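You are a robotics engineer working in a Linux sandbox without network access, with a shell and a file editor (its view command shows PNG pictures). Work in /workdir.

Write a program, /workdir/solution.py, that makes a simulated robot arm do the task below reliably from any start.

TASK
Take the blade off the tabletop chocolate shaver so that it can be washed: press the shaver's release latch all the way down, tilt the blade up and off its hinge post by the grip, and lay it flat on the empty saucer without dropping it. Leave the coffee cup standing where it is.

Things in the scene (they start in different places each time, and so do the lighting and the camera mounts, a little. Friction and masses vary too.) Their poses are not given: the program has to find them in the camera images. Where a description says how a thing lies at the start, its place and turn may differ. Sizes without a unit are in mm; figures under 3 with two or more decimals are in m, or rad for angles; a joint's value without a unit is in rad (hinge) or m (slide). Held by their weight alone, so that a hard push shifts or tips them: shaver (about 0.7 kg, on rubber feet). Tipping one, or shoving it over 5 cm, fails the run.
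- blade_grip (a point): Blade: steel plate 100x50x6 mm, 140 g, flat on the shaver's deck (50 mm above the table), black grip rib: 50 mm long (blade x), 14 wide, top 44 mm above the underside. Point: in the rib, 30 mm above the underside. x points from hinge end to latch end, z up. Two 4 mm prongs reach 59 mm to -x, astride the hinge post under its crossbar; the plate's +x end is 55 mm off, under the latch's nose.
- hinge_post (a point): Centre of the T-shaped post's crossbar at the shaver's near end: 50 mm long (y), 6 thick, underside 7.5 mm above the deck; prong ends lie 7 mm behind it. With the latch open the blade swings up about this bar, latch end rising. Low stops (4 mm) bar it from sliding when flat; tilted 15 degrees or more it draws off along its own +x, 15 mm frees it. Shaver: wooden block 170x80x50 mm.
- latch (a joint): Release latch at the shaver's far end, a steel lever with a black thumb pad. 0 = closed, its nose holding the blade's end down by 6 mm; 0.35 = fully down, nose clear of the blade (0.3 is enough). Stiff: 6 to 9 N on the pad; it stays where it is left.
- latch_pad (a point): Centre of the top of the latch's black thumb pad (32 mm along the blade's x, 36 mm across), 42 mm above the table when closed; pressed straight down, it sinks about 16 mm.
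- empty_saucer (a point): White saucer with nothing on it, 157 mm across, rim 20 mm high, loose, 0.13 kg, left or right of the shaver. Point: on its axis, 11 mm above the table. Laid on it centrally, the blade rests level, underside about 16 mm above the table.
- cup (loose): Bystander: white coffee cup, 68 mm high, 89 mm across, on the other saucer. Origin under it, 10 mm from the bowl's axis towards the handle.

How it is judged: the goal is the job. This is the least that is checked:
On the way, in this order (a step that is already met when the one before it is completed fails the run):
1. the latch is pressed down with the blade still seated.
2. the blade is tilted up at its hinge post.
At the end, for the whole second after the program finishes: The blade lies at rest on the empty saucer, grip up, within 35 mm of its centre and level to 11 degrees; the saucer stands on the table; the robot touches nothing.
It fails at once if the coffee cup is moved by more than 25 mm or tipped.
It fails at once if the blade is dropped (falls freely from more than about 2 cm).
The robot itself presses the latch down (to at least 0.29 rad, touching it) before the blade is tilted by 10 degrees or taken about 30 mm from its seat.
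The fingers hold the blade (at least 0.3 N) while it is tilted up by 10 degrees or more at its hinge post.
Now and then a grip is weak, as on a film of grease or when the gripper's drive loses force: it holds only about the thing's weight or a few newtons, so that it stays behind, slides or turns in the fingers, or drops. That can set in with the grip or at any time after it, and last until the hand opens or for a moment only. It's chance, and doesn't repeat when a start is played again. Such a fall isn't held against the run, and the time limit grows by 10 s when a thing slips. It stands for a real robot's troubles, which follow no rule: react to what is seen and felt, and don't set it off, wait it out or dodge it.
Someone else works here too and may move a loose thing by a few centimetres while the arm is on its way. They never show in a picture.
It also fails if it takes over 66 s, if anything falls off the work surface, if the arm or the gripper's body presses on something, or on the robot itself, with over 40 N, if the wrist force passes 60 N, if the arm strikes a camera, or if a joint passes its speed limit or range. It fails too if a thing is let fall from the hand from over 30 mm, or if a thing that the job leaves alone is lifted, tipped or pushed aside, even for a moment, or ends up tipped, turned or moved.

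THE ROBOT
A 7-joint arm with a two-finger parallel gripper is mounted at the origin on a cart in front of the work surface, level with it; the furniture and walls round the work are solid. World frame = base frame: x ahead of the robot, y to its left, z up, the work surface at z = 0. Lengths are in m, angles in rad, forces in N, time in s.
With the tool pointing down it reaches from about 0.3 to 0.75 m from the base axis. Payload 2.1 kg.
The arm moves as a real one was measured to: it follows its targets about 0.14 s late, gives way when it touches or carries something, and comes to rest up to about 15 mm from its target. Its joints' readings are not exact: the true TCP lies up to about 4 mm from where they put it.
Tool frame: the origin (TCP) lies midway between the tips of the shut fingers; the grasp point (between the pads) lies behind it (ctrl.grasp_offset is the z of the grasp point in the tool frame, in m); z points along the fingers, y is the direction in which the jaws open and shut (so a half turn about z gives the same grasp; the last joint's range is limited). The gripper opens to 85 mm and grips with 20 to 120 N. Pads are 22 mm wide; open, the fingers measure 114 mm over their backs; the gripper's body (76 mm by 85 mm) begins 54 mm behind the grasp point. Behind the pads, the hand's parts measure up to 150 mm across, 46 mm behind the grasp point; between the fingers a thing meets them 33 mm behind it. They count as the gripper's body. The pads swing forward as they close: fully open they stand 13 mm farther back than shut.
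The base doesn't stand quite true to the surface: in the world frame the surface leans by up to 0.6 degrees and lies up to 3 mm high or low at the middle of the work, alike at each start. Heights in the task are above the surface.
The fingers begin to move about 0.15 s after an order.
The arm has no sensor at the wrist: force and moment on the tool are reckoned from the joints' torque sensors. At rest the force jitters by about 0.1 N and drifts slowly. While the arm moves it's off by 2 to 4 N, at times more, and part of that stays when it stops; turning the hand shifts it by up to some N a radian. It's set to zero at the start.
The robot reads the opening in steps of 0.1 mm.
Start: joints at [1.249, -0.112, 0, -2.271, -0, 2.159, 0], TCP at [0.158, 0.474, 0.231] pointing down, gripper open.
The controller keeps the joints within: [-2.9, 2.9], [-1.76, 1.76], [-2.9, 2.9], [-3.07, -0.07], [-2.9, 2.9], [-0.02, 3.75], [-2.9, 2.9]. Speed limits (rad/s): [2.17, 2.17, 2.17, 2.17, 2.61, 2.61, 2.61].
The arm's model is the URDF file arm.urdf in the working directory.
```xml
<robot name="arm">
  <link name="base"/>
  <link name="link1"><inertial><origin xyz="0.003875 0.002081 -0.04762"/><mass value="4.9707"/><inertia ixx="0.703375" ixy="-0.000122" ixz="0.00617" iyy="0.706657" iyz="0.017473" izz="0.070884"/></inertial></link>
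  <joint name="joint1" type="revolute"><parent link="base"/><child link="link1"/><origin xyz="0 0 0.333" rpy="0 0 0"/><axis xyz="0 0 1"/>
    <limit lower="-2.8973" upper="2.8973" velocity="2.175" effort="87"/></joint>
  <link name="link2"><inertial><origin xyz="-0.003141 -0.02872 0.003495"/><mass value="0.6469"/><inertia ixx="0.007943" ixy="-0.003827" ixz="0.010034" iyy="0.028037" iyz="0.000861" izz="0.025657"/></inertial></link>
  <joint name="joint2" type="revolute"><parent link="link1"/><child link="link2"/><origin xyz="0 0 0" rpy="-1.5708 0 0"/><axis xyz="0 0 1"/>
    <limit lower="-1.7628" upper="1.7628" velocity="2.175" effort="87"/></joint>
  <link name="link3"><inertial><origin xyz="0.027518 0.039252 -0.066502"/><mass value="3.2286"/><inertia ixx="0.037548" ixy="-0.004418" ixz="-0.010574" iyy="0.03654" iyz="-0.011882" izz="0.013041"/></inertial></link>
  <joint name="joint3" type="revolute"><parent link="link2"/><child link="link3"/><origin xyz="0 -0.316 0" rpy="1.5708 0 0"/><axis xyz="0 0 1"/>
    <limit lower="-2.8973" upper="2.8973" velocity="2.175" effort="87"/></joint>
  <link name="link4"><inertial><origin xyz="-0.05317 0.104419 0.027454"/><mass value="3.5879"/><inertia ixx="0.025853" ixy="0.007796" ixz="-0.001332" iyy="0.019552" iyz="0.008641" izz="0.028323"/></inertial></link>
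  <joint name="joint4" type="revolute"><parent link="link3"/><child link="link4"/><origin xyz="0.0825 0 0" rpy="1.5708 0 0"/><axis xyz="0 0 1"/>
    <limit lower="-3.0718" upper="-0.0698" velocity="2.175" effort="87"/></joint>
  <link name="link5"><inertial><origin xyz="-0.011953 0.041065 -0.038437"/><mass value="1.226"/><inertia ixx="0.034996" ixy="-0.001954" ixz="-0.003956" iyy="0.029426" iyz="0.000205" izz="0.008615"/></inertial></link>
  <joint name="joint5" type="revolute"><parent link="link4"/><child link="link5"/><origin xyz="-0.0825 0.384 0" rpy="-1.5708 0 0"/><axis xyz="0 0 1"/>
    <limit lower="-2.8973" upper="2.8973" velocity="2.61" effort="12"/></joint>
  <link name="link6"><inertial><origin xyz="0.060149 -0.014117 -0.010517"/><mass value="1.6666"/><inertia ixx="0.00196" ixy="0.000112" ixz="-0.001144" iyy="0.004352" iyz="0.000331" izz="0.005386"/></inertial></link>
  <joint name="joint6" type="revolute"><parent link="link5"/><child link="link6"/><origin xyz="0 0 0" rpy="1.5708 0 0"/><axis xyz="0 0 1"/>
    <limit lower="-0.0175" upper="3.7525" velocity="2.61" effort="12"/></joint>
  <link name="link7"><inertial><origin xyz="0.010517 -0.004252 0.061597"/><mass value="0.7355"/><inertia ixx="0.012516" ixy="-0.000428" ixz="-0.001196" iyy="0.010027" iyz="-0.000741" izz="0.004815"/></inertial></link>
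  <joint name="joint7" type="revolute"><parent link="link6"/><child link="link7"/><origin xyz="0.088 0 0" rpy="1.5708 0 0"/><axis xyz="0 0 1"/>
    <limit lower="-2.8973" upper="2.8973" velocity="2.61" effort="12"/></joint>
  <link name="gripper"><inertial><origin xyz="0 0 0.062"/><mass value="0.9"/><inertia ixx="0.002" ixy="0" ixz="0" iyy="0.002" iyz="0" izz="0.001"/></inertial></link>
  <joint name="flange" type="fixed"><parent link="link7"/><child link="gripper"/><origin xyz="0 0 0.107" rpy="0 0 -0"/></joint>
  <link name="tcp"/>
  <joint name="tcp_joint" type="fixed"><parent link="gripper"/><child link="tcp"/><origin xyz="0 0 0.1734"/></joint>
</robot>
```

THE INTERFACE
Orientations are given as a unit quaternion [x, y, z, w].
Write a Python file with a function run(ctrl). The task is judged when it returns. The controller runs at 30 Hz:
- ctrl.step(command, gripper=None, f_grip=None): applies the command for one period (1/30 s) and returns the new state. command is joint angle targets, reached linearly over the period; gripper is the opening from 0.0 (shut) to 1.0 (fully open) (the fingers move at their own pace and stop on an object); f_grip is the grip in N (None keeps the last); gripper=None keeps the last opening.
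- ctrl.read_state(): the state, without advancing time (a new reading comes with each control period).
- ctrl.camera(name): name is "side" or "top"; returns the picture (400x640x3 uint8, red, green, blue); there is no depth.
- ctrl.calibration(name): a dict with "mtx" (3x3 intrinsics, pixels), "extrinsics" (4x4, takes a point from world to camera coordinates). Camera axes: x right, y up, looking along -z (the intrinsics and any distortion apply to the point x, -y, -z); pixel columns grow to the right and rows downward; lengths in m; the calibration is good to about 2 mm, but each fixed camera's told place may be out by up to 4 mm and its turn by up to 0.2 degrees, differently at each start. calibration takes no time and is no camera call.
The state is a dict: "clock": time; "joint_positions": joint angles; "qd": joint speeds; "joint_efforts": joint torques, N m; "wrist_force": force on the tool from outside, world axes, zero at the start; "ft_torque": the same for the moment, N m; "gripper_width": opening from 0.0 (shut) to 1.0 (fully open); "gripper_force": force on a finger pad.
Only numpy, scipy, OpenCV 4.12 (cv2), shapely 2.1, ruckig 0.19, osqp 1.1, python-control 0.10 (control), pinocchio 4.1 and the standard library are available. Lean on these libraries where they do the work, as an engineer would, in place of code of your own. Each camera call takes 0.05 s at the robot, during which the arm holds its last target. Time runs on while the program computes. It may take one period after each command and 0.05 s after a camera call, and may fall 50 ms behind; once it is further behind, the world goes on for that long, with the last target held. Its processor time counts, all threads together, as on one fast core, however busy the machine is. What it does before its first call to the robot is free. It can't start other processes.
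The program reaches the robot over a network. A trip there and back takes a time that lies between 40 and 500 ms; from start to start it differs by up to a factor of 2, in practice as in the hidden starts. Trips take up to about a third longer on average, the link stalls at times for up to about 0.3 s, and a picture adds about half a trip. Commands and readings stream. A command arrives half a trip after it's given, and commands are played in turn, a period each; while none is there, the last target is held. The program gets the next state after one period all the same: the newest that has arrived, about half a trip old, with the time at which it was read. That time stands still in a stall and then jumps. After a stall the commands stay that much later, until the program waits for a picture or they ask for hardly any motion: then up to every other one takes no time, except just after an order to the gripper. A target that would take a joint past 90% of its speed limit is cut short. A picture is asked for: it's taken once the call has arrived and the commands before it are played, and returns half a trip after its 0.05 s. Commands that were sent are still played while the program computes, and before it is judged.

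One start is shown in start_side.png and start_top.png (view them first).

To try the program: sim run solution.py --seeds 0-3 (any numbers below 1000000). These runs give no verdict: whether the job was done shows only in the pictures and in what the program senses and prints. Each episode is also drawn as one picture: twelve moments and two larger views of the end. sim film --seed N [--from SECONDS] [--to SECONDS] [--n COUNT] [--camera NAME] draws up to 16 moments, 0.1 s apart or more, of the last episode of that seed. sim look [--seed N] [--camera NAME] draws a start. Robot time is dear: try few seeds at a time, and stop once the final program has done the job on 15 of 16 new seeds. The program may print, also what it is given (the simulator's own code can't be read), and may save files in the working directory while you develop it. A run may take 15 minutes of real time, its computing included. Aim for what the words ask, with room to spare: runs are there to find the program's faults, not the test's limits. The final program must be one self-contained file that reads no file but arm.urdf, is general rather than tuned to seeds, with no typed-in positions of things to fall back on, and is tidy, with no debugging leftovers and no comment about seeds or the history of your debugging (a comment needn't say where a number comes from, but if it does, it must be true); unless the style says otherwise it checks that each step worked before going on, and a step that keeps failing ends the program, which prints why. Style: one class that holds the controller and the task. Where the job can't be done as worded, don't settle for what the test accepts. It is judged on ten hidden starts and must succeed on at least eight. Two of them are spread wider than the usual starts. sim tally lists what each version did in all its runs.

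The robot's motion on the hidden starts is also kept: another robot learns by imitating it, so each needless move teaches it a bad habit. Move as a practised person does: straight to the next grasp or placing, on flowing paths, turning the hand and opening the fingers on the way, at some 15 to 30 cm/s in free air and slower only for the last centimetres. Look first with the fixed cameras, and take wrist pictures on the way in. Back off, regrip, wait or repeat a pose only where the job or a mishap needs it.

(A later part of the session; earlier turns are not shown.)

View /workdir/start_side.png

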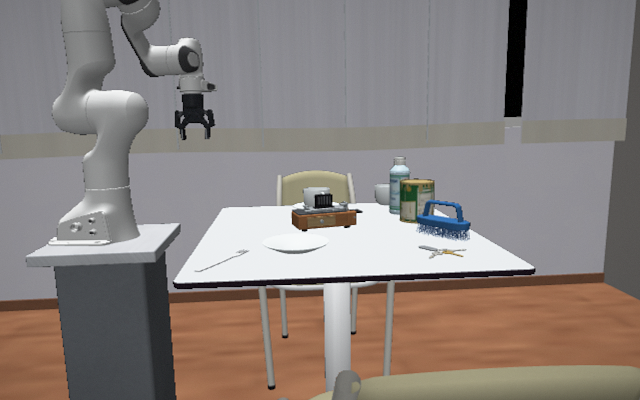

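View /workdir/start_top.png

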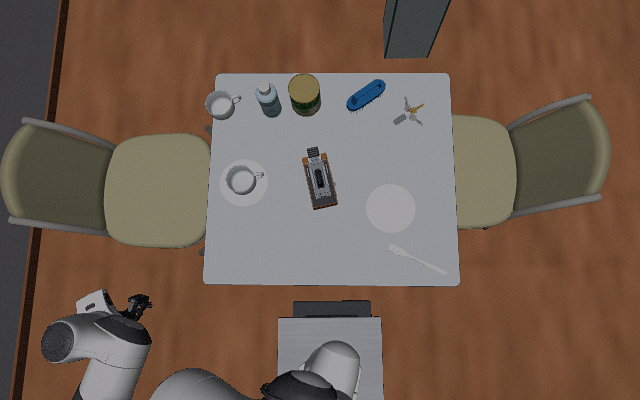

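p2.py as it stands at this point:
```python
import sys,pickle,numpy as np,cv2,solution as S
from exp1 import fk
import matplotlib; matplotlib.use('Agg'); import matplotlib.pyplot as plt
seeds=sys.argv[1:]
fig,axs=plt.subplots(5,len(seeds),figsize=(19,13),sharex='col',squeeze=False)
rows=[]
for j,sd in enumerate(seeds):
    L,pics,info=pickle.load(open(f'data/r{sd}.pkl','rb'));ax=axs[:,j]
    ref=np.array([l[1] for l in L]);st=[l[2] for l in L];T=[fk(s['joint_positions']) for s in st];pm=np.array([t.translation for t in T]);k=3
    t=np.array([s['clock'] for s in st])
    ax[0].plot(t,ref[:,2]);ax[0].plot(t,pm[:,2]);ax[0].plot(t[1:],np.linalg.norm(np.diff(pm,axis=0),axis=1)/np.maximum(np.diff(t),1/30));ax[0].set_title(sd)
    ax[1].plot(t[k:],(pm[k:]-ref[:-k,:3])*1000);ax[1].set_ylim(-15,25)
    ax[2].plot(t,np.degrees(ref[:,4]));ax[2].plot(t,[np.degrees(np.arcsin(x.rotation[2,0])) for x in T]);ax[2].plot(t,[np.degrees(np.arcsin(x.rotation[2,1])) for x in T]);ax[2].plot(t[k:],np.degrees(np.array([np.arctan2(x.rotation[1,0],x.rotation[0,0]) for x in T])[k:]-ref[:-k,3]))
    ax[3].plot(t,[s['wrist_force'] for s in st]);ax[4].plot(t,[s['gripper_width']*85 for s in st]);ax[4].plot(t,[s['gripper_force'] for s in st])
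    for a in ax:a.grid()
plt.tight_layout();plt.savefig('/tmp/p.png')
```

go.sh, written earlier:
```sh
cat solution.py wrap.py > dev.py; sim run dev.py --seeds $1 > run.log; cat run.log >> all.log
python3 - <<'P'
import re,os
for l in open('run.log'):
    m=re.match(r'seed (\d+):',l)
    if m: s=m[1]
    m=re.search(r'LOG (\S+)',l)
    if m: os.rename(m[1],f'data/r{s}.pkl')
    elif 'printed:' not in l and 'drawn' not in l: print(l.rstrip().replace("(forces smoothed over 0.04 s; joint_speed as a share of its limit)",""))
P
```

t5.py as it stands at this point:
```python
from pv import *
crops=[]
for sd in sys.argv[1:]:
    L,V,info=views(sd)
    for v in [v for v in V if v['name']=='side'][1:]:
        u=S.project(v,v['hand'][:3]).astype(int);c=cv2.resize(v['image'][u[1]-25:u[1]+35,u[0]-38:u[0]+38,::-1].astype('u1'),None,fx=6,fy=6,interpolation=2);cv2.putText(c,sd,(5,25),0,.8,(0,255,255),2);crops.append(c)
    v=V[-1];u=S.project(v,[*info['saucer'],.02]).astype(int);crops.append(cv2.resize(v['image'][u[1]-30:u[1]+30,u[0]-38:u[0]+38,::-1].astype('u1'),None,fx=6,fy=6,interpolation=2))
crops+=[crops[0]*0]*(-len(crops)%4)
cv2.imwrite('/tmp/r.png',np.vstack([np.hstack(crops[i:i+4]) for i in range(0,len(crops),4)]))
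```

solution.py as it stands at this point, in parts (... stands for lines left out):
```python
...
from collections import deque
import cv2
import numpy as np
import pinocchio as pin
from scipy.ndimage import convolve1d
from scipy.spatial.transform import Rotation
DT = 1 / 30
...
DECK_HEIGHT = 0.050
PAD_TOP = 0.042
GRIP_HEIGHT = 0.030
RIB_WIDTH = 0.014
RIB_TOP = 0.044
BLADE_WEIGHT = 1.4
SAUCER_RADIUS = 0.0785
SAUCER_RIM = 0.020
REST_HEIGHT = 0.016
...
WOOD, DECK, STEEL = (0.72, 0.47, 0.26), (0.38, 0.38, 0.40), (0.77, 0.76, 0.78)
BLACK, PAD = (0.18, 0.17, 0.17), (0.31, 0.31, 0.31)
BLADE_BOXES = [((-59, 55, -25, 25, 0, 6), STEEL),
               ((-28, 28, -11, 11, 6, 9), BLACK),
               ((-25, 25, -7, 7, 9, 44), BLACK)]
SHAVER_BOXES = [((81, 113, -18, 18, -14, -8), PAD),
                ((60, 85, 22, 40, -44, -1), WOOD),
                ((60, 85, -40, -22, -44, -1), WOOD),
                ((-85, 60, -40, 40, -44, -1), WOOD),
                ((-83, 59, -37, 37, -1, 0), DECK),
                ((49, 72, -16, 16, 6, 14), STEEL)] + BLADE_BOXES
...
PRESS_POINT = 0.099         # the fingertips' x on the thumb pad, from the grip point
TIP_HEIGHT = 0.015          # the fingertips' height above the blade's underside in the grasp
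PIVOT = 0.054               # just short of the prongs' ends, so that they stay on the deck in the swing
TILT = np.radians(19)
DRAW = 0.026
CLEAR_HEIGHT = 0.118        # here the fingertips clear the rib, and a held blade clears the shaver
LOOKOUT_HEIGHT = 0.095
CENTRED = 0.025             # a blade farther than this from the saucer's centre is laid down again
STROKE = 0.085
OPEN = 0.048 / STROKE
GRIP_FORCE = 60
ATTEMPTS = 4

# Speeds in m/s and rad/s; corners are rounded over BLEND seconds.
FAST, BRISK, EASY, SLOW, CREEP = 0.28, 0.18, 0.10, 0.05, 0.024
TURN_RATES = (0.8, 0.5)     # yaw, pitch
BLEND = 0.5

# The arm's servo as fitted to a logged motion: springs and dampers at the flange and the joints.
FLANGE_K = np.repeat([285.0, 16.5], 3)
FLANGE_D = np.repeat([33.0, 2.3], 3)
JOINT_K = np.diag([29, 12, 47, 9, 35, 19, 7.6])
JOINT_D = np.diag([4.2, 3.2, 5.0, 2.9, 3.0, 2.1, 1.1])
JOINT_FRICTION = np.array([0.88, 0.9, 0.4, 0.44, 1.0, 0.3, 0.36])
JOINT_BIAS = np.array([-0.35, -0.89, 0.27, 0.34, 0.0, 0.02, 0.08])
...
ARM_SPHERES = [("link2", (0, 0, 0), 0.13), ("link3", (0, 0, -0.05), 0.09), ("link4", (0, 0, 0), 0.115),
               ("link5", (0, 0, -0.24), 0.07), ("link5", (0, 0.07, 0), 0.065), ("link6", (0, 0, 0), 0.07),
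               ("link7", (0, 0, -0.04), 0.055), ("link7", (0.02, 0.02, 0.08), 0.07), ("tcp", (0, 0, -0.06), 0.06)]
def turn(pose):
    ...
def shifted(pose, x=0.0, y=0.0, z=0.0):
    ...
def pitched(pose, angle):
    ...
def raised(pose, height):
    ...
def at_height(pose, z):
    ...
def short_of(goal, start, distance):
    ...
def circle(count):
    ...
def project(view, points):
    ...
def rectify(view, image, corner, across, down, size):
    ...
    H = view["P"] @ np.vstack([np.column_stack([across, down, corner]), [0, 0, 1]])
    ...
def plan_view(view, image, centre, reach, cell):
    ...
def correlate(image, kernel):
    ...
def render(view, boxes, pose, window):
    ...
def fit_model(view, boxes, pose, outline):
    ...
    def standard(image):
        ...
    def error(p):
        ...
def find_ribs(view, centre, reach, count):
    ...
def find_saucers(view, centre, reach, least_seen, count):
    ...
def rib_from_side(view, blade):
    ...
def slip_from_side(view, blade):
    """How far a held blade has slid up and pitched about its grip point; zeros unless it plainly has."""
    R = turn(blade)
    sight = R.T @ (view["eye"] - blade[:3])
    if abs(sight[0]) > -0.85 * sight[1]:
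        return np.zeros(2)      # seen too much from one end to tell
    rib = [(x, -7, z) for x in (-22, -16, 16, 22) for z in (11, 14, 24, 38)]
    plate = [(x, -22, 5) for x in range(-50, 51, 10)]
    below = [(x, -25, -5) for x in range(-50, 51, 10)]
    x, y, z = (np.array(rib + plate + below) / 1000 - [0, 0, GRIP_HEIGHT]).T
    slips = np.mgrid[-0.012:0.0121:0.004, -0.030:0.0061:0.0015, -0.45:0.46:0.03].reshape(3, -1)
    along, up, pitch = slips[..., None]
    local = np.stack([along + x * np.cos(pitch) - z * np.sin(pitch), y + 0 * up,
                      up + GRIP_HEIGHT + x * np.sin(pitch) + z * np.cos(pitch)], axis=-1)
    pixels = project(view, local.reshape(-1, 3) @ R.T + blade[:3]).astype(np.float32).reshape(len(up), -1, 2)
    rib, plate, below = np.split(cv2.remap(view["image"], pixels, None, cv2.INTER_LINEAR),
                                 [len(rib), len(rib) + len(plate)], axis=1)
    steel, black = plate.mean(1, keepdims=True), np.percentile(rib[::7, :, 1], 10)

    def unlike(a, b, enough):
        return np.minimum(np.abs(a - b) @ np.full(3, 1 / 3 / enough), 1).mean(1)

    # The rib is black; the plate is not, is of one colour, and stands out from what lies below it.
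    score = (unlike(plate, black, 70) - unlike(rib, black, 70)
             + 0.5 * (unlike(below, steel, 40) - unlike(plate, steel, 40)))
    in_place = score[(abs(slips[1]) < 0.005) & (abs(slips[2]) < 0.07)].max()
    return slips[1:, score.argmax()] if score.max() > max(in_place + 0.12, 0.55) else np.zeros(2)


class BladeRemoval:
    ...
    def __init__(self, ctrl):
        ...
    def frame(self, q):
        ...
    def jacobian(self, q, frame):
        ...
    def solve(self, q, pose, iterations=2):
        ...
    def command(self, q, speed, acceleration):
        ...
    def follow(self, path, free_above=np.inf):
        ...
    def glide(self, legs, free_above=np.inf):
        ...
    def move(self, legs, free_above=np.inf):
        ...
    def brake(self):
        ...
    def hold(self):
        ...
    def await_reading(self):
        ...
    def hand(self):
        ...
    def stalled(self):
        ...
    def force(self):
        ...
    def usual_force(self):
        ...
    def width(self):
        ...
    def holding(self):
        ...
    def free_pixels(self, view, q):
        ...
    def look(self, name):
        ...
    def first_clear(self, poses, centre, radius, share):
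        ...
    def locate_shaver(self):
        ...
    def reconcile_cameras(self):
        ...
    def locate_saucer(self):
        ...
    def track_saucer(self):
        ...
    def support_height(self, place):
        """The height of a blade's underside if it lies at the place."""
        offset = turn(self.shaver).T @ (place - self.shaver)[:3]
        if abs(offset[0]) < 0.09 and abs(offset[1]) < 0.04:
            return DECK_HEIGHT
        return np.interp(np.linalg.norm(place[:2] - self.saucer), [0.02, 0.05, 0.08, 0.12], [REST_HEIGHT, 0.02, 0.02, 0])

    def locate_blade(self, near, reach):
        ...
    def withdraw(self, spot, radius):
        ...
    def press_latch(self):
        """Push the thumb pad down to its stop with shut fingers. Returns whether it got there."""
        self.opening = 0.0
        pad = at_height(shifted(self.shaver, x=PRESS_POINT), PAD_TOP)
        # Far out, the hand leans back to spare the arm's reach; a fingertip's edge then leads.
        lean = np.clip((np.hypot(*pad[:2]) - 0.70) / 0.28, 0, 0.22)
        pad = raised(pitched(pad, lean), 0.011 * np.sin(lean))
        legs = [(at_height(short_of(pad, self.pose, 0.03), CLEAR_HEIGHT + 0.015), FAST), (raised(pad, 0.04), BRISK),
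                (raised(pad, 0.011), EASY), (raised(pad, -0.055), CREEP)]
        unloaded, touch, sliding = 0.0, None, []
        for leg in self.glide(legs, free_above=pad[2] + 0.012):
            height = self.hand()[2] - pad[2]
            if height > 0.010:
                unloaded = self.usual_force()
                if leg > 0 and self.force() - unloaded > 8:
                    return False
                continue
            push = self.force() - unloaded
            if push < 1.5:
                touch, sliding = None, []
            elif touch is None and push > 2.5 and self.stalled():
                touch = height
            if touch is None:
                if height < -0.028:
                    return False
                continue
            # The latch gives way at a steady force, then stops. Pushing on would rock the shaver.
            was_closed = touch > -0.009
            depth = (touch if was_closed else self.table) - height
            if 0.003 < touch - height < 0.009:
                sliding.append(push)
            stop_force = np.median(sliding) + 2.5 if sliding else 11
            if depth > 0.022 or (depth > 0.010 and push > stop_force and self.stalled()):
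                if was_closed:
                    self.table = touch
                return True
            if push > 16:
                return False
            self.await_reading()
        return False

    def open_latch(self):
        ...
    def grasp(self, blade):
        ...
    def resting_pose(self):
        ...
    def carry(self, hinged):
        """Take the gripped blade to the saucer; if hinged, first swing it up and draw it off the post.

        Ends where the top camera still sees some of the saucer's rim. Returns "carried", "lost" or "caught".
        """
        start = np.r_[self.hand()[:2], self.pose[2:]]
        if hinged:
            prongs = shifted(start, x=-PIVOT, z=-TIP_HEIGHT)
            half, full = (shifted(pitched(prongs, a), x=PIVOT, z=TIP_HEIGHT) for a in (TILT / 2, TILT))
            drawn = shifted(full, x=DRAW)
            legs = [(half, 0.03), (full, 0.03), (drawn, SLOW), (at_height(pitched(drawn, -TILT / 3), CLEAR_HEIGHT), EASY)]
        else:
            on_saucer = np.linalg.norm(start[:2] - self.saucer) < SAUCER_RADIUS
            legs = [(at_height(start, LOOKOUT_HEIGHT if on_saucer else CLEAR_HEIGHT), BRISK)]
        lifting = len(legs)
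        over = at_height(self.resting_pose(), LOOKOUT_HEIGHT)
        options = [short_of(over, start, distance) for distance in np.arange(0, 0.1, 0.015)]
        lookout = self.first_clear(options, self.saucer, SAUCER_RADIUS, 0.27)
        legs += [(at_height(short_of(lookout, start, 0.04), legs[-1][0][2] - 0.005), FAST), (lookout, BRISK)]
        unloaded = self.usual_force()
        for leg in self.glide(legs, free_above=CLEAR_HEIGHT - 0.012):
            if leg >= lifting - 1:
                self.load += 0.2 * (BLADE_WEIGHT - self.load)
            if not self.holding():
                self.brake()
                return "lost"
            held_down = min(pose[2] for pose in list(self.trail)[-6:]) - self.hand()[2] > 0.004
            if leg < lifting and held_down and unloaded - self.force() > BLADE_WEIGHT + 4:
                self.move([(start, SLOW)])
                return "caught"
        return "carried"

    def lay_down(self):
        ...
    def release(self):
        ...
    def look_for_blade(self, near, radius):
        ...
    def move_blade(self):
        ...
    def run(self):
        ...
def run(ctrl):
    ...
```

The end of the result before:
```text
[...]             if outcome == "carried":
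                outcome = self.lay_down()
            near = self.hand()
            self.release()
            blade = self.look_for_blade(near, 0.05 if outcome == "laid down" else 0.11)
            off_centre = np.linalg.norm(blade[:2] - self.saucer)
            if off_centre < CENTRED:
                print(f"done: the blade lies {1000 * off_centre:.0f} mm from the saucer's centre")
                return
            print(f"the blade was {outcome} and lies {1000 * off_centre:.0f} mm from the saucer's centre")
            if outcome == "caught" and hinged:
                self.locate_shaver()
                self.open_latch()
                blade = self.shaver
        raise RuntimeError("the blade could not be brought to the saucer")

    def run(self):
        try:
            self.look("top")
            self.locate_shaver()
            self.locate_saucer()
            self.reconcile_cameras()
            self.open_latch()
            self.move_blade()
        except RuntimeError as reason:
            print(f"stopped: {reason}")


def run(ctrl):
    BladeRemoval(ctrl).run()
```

```bash
cd /workdir; python3 - <<'E'
s=open('solution.py').read()
def rep(a,b):
    global s
    assert s.count(a)==1,a
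    s=s.replace(a,b)
rep("(abs(slips[1]) < 0.005)","(abs(slips[1]) < 0.007)")
rep("(raised(pad, 0.011), EASY)","(raised(pad, 0.013), EASY)")
rep("free_above=pad[2] + 0.012","free_above=pad[2] + 0.014")
rep("if height > 0.010:","if height > 0.012:")
rep("FAST, BRISK, EASY, SLOW, CREEP = 0.28, 0.18, 0.10, 0.05, 0.024","FAST, BRISK, EASY, SLOW, SWING, CREEP = 0.28, 0.18, 0.10, 0.05, 0.03, 0.024")
rep("""            legs = [(half, 0.03), (full, 0.03), (drawn, SLOW), (at_height(pitched(drawn, -TILT / 3), CLEAR_HEIGHT), EASY)]
""","""            clear = at_height(pitched(drawn, -TILT / 3), CLEAR_HEIGHT)
            legs = [(half, SWING), (full, SWING), (drawn, SLOW), (clear, EASY)]
""")
rep("""        return np.interp(np.linalg.norm(place[:2] - self.saucer), [0.02, 0.05, 0.08, 0.12], [REST_HEIGHT, 0.02, 0.02, 0])
""","""        off_centre = np.linalg.norm(place[:2] - self.saucer)
        return np.interp(off_centre, [0.02, 0.05, 0.08, 0.12], [REST_HEIGHT, SAUCER_RIM, SAUCER_RIM, 0])
""")
rep("""            if push < 1.5:
""","""            if push < 1.5:      # no touch, or only noise that looked like one
""")
open('solution.py','w').write(s)
E
for ms in moment:31 rim:32; do echo "MODE='${ms%:*}'" | cat - inj_body.py > inj.py; echo "== $ms"; bash go.sh ${ms#*:} inj.py; done
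sim run solution.py --seeds 2000-2007 | sed 's/(forces smoothed.*limit)//' | grep -v printed | tee f1.log
```

```text
== moment:31
seed 31: ran (16.34 s, 0.33 s of it while the program computed)
  peaks : {'wrist_N': 11.91, 'joint_speed': 0.37}; upsets: ['saucer_empty was moved 18 mm at 9.8 s']
     5.4 press_latch -> True [670  52  29 225  13] F=11.1 table=1.3
     7.8 grasp -> True [571  32  67 218   3] F=1.5 table=1.3
     10.6 carry -> carried [ 583 -164   95  222   -2] F=-2.7 table=1.3
    the blade has slipped by 13 mm and -15 degrees; allowing for it
     12.8 lay_down -> laid down [ 588 -204   45  222  279] F=2.0 table=1.3
     14.9 locate_blade -> [ 0.592 -0.207  0.016  0.199  0.   ] [ 430 -257  130  222   -4] F=-0.4 table=1.3
    done: the blade lies 6 mm from the saucer's centre
1 run
== rim:32
seed 32: ran (14.56 s, 0.26 s of it while the program computed)
  peaks : {'wrist_N': 11.72, 'joint_speed': 0.44}
     5.4 press_latch -> True [598 -12  28 -89  13] F=11.1 table=0.1
     7.8 grasp -> True [499  -4  66 -97   2] F=-0.5 table=0.1
     11.0 carry -> lost [623 245  97 -93   3] F=0.1 table=0.1
     13.1 locate_blade -> [0.606 0.249 0.016 0.118 0.   ] [ 439  426  132 -100   -1] F=-0.6 table=0.1
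    done: the blade lies 21 mm from the saucer's centre
1 run
seed 2000: ran (29.54 s, 0.47 s of it while the program computed)
  peaks : {'wrist_N': 11.83, 'joint_speed': 0.37}; upsets: ['saucer_empty was moved 18 mm at 3.6 s']
    the blade was lost and lies 249 mm from the saucer's centre
    the blade was lost and lies 249 mm from the saucer's centre
    done: the blade lies 1 mm from the saucer's centre
seed 2001: ran (16.92 s, 0.29 s of it while the program computed)
  peaks : {'wrist_N': 11.93, 'joint_speed': 0.46}
    done: the blade lies 1 mm from the saucer's centre
seed 2002: ran (16.12 s, 0.23 s of it while the program computed)
  peaks : {'wrist_N': 11.85, 'joint_speed': 0.4}
    done: the blade lies 14 mm from the saucer's centre
seed 2003: ran (15.94 s, 0.28 s of it while the program computed)
  peaks : {'wrist_N': 11.82, 'joint_speed': 0.46}
    done: the blade lies 2 mm from the saucer's centre
seed 2004: ran (15.35 s, 0.24 s of it while the program computed)
  peaks : {'wrist_N': 11.27, 'joint_speed': 0.44}; upsets: ['saucer_empty was moved 35 mm at 1.4 s']
    done: the blade lies 5 mm from the saucer's centre
seed 2005: ran (15.54 s, 0.28 s of it while the program computed)
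  peaks : {'wrist_N': 11.34, 'joint_speed': 0.59}; upsets: ['saucer_empty was moved 27 mm at 9.7 s']
    done: the blade lies 4 mm from the saucer's centre
seed 2006: ran (15.07 s, 0.29 s of it while the program computed)
  peaks : {'wrist_N': 10.96, 'joint_speed': 0.51}; upsets: ['saucer_empty was moved 24 mm at 2.0 s']
    done: the blade lies 5 mm from the saucer's centre
seed 2007: ran (16.12 s, 0.31 s of it while the program computed)
  peaks : {'wrist_N': 11.57, 'joint_speed': 0.38}; upsets: ['saucer_empty was moved 34 mm at 1.9 s']
    done: the blade lies 2 mm from the saucer's centre
seed 2000 drawn, picture: /workdir/pics/film_64_2000.png
seed 2001 drawn, picture: /workdir/pics/film_64_2001.png
seed 2002 drawn, picture: /workdir/pics/film_64_2002.png
seed 2003 drawn, picture: /workdir/pics/film_64_2003.png
seed 2004 drawn, picture: /workdir/pics/film_64_2004.png
seed 2005 drawn, picture: /workdir/pics/film_64_2005.png
seed 2006 drawn, picture: /workdir/pics/film_64_2006.png
seed 2007 drawn, picture: /workdir/pics/film_64_2007.png
8 run
```

View /workdir/pics/film_64_2000.png

```bash
cd /workdir; sim film --seed 2000 --from 7 --to 11 --n 16 --camera side; sim tally | tail -4
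```

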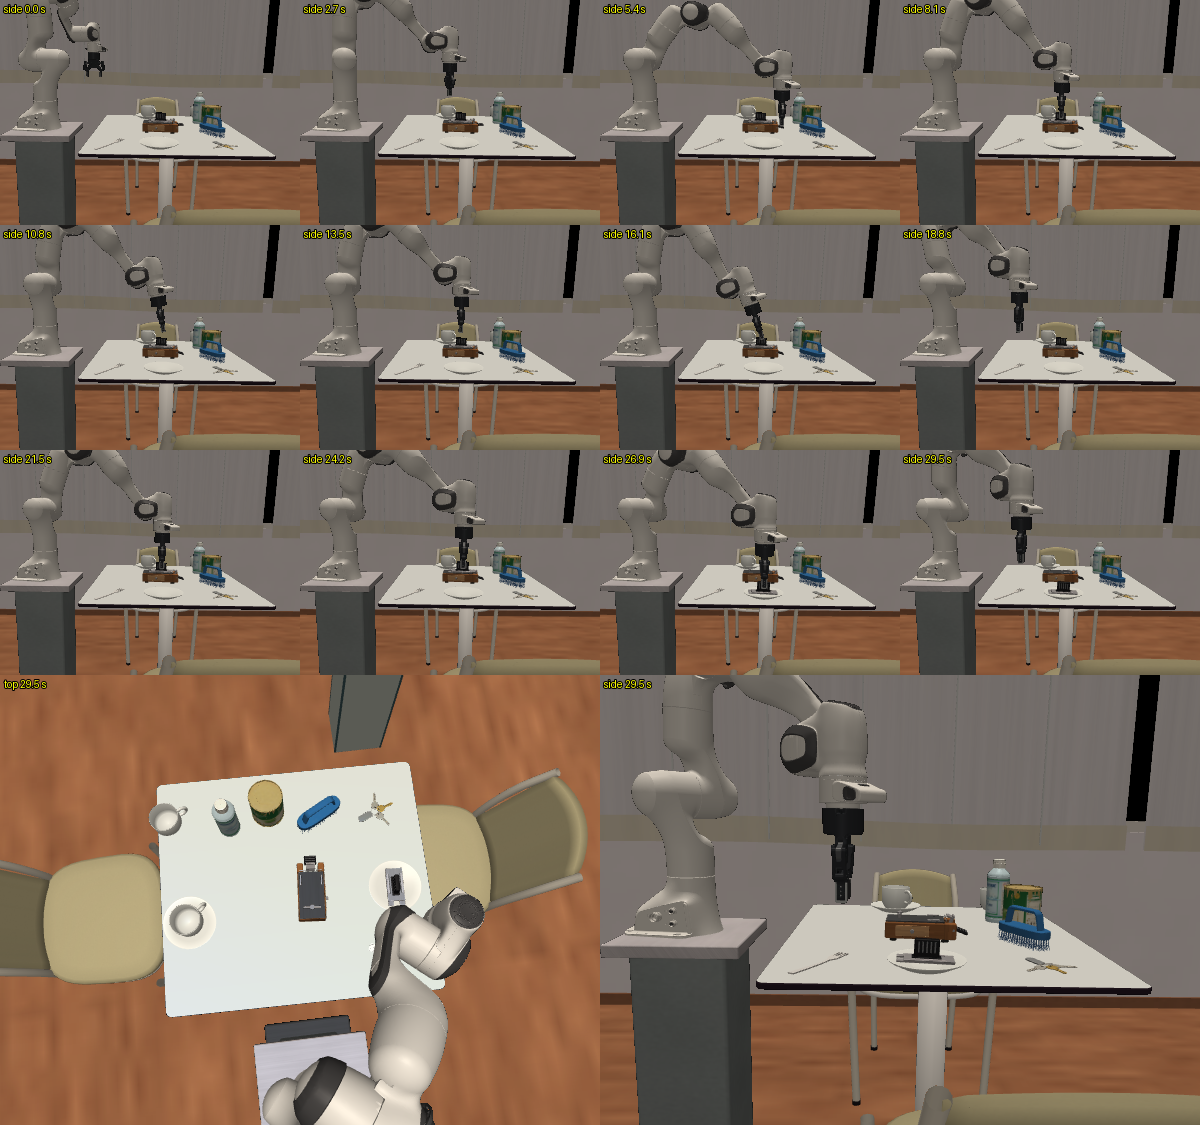

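```text
picture: /workdir/pics/part_2_2000.png
version 15, solution.py: 8 runs, on seeds 1000-1007; peak wrist force 12 N, highest fall 0 mm, largest shift of a thing to be left alone 0 mm
version 16, dev.py: 1 runs, on seeds 31; peak wrist force 12 N, highest fall 4 mm, largest shift of a thing to be left alone 0 mm
version 17, dev.py: 1 runs, on seeds 32; peak wrist force 12 N, highest fall 46 mm, largest shift of a thing to be left alone 0 mm
version 18, solution.py as it stands: 8 runs, on seeds 2000-2007; peak wrist force 12 N, highest fall 0 mm, largest shift of a thing to be left alone 0 mm
```

```bash
cd /workdir; sim run solution.py --seeds 2000,2008-2015 | sed 's/(forces smoothed.*limit)//' | grep -v -e printed -e drawn; sim tally | tail -1; python3 - <<'E'
import cv2,glob,numpy as np
ims=[]
for s in range(2000,2016):
    f=sorted(glob.glob(f'pics/film_*_{s}.png'),key=lambda f:int(f.split('_')[1]))[0];im=cv2.imread(f)
    c=np.hstack([im[770:1020,150:460],im[820:1070,740:1080]]).copy();cv2.putText(c,str(s),(3,18),0,.6,(0,255,255),2);ims.append(c)
ims+=[ims[0]*0]*2
cv2.imwrite('/tmp/r.png',np.vstack([np.hstack(ims[i:i+3]) for i in range(0,18,3)]))
E
```

View /tmp/r.png

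```text
seed 2000: ran (29.37 s, 0.34 s of it while the program computed)
  peaks : {'wrist_N': 11.84, 'joint_speed': 0.37}; upsets: ['saucer_empty was moved 18 mm at 3.5 s']
    the blade was lost and lies 249 mm from the saucer's centre
    the blade was lost and lies 246 mm from the saucer's centre
    done: the blade lies 1 mm from the saucer's centre
seed 2008: ran (16.79 s, 0.22 s of it while the program computed)
  peaks : {'wrist_N': 11.73, 'joint_speed': 0.34}
    done: the blade lies 4 mm from the saucer's centre
seed 2009: ran (15.97 s, 0.28 s of it while the program computed)
  peaks : {'wrist_N': 11.6, 'joint_speed': 0.48}; upsets: ['saucer_empty was moved 31 mm at 9.9 s']
    done: the blade lies 1 mm from the saucer's centre
seed 2010: ran (16.07 s, 0.19 s of it while the program computed)
  peaks : {'wrist_N': 11.88, 'joint_speed': 0.39}
    done: the blade lies 2 mm from the saucer's centre
seed 2011: ran (15.97 s, 0.25 s of it while the program computed)
  peaks : {'wrist_N': 11.97, 'joint_speed': 0.46}; upsets: ['saucer_empty was moved 30 mm at 10.1 s']
    done: the blade lies 3 mm from the saucer's centre
seed 2012: ran (16.92 s, 0.18 s of it while the program computed)
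  peaks : {'wrist_N': 11.66, 'joint_speed': 0.41}
    done: the blade lies 5 mm from the saucer's centre
seed 2013: ran (15.99 s, 0.37 s of it while the program computed)
  peaks : {'wrist_N': 11.48, 'joint_speed': 0.38}; upsets: ['saucer_empty was moved 24 mm at 3.3 s']
    done: the blade lies 4 mm from the saucer's centre
seed 2014: ran (15.47 s, 0.27 s of it while the program computed)
  peaks : {'wrist_N': 11.22, 'joint_speed': 0.38}; upsets: ['saucer_empty was moved 28 mm at 1.8 s']
    done: the blade lies 4 mm from the saucer's centre
seed 2015: ran (15.29 s, 0.18 s of it while the program computed)
  peaks : {'wrist_N': 11.98, 'joint_speed': 0.35}; upsets: ['saucer_empty was moved 31 mm at 1.7 s']
    done: the blade lies 8 mm from the saucer's centre
9 run
version 18, solution.py as it stands: 17 runs, on seeds 2000-2015; peak wrist force 12 N, highest fall 0 mm, largest shift of a thing to be left alone 0 mm
```

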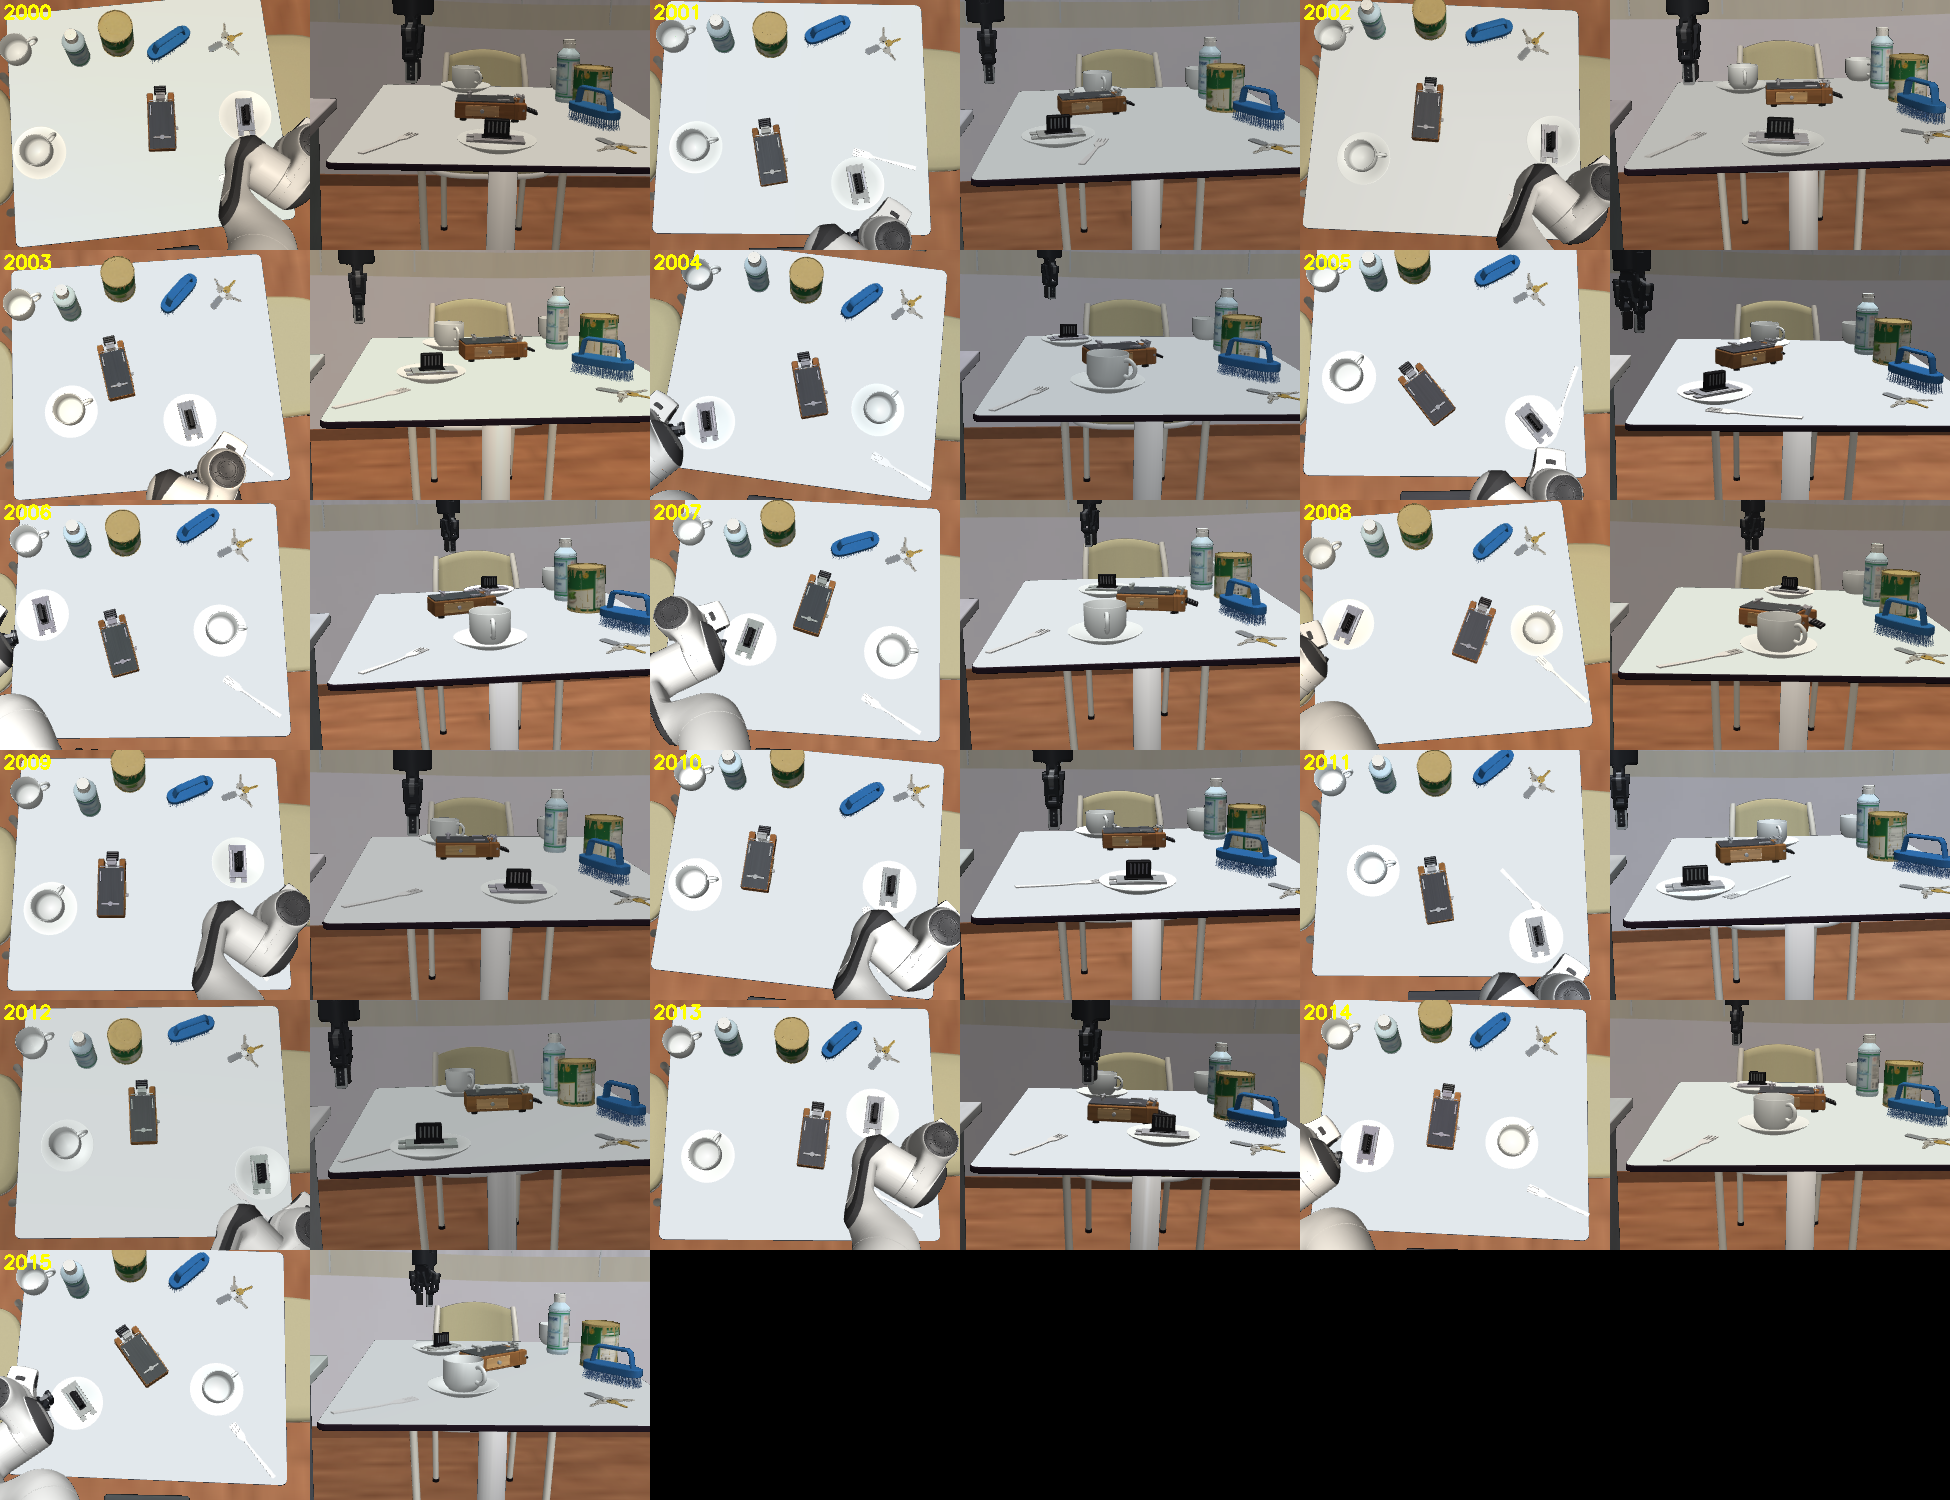

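```bash
cd /workdir; bash go.sh 2000; python3 p2.py 2000
```

View /tmp/p.png

```text
seed 2000: ran (15.95 s, 0.28 s of it while the program computed)
  peaks : {'wrist_N': 11.84, 'joint_speed': 0.38}; upsets: ['saucer_empty was moved 18 mm at 3.6 s']
     5.7 press_latch -> True [665 -64  27 -80  14] F=12.5 table=0.8
     8.1 grasp -> True [565 -54  67 -83   2] F=2.0 table=0.8
     10.8 carry -> carried [ 557 -230   96  -83   -2] F=-0.9 table=0.8
     12.6 lay_down -> laid down [ 555 -304   31  -80    1] F=2.1 table=0.8
     14.5 locate_blade -> [ 0.553 -0.304  0.016 -0.091  0.   ] [ 391 -330  132  -83    3] F=0.6 table=0.8
    done: the blade lies 1 mm from the saucer's centre
1 run
```

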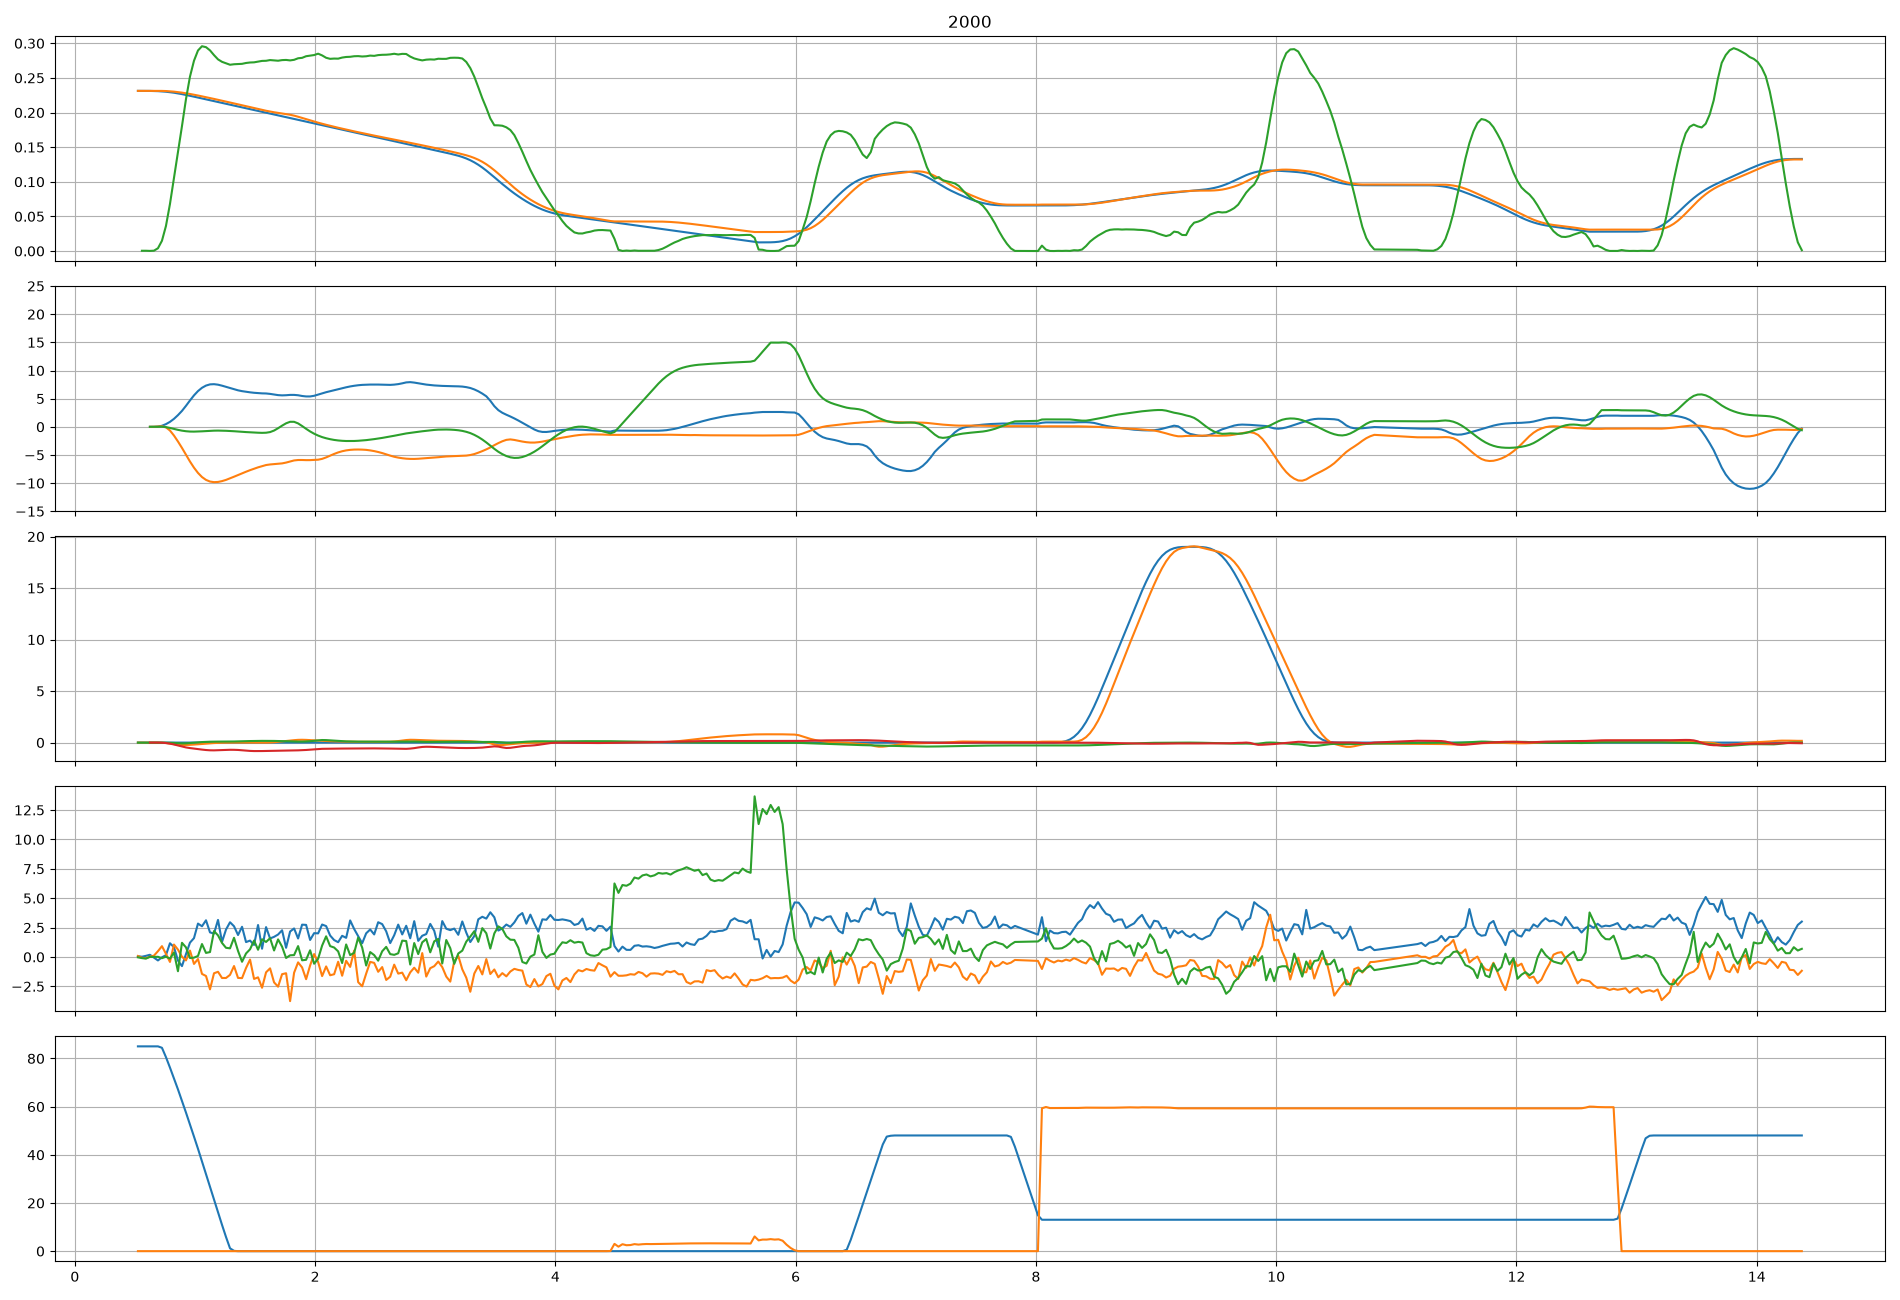

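```bash
cd /workdir; mkdir -p scratch; mv capture.py dev.py exp1.py fit0.py id.py inj*.py off.py p1.py p2.py pv.py t3.py t4.py t5.py v.py v1.py v2.py vis.py wrap.py go.sh *.log data looks scratch/; rm -rf __pycache__; ls; grep -n -e 'print(' -e seed -e 'open(' solution.py; sim tally | tail -2
```

```text
arm.urdf
pics
scratch
solution.py
start_side.png
start_top.png
584:            print("the latch did not go down to its stop; looking again")
655:            print(f"the blade has slipped by {-1000 * up:.0f} mm and {np.degrees(pitch):.0f} degrees; allowing for it")
702:                print(f"done: the blade lies {1000 * off_centre:.0f} mm from the saucer's centre")
704:            print(f"the blade was {outcome} and lies {1000 * off_centre:.0f} mm from the saucer's centre")
720:            print(f"stopped: {reason}")
version 18, solution.py as it stands: 17 runs, on seeds 2000-2015; peak wrist force 12 N, highest fall 0 mm, largest shift of a thing to be left alone 0 mm
version 19, dev.py: 1 runs, on seeds 2000; peak wrist force 12 N, highest fall 0 mm, largest shift of a thing to be left alone 0 mm
```

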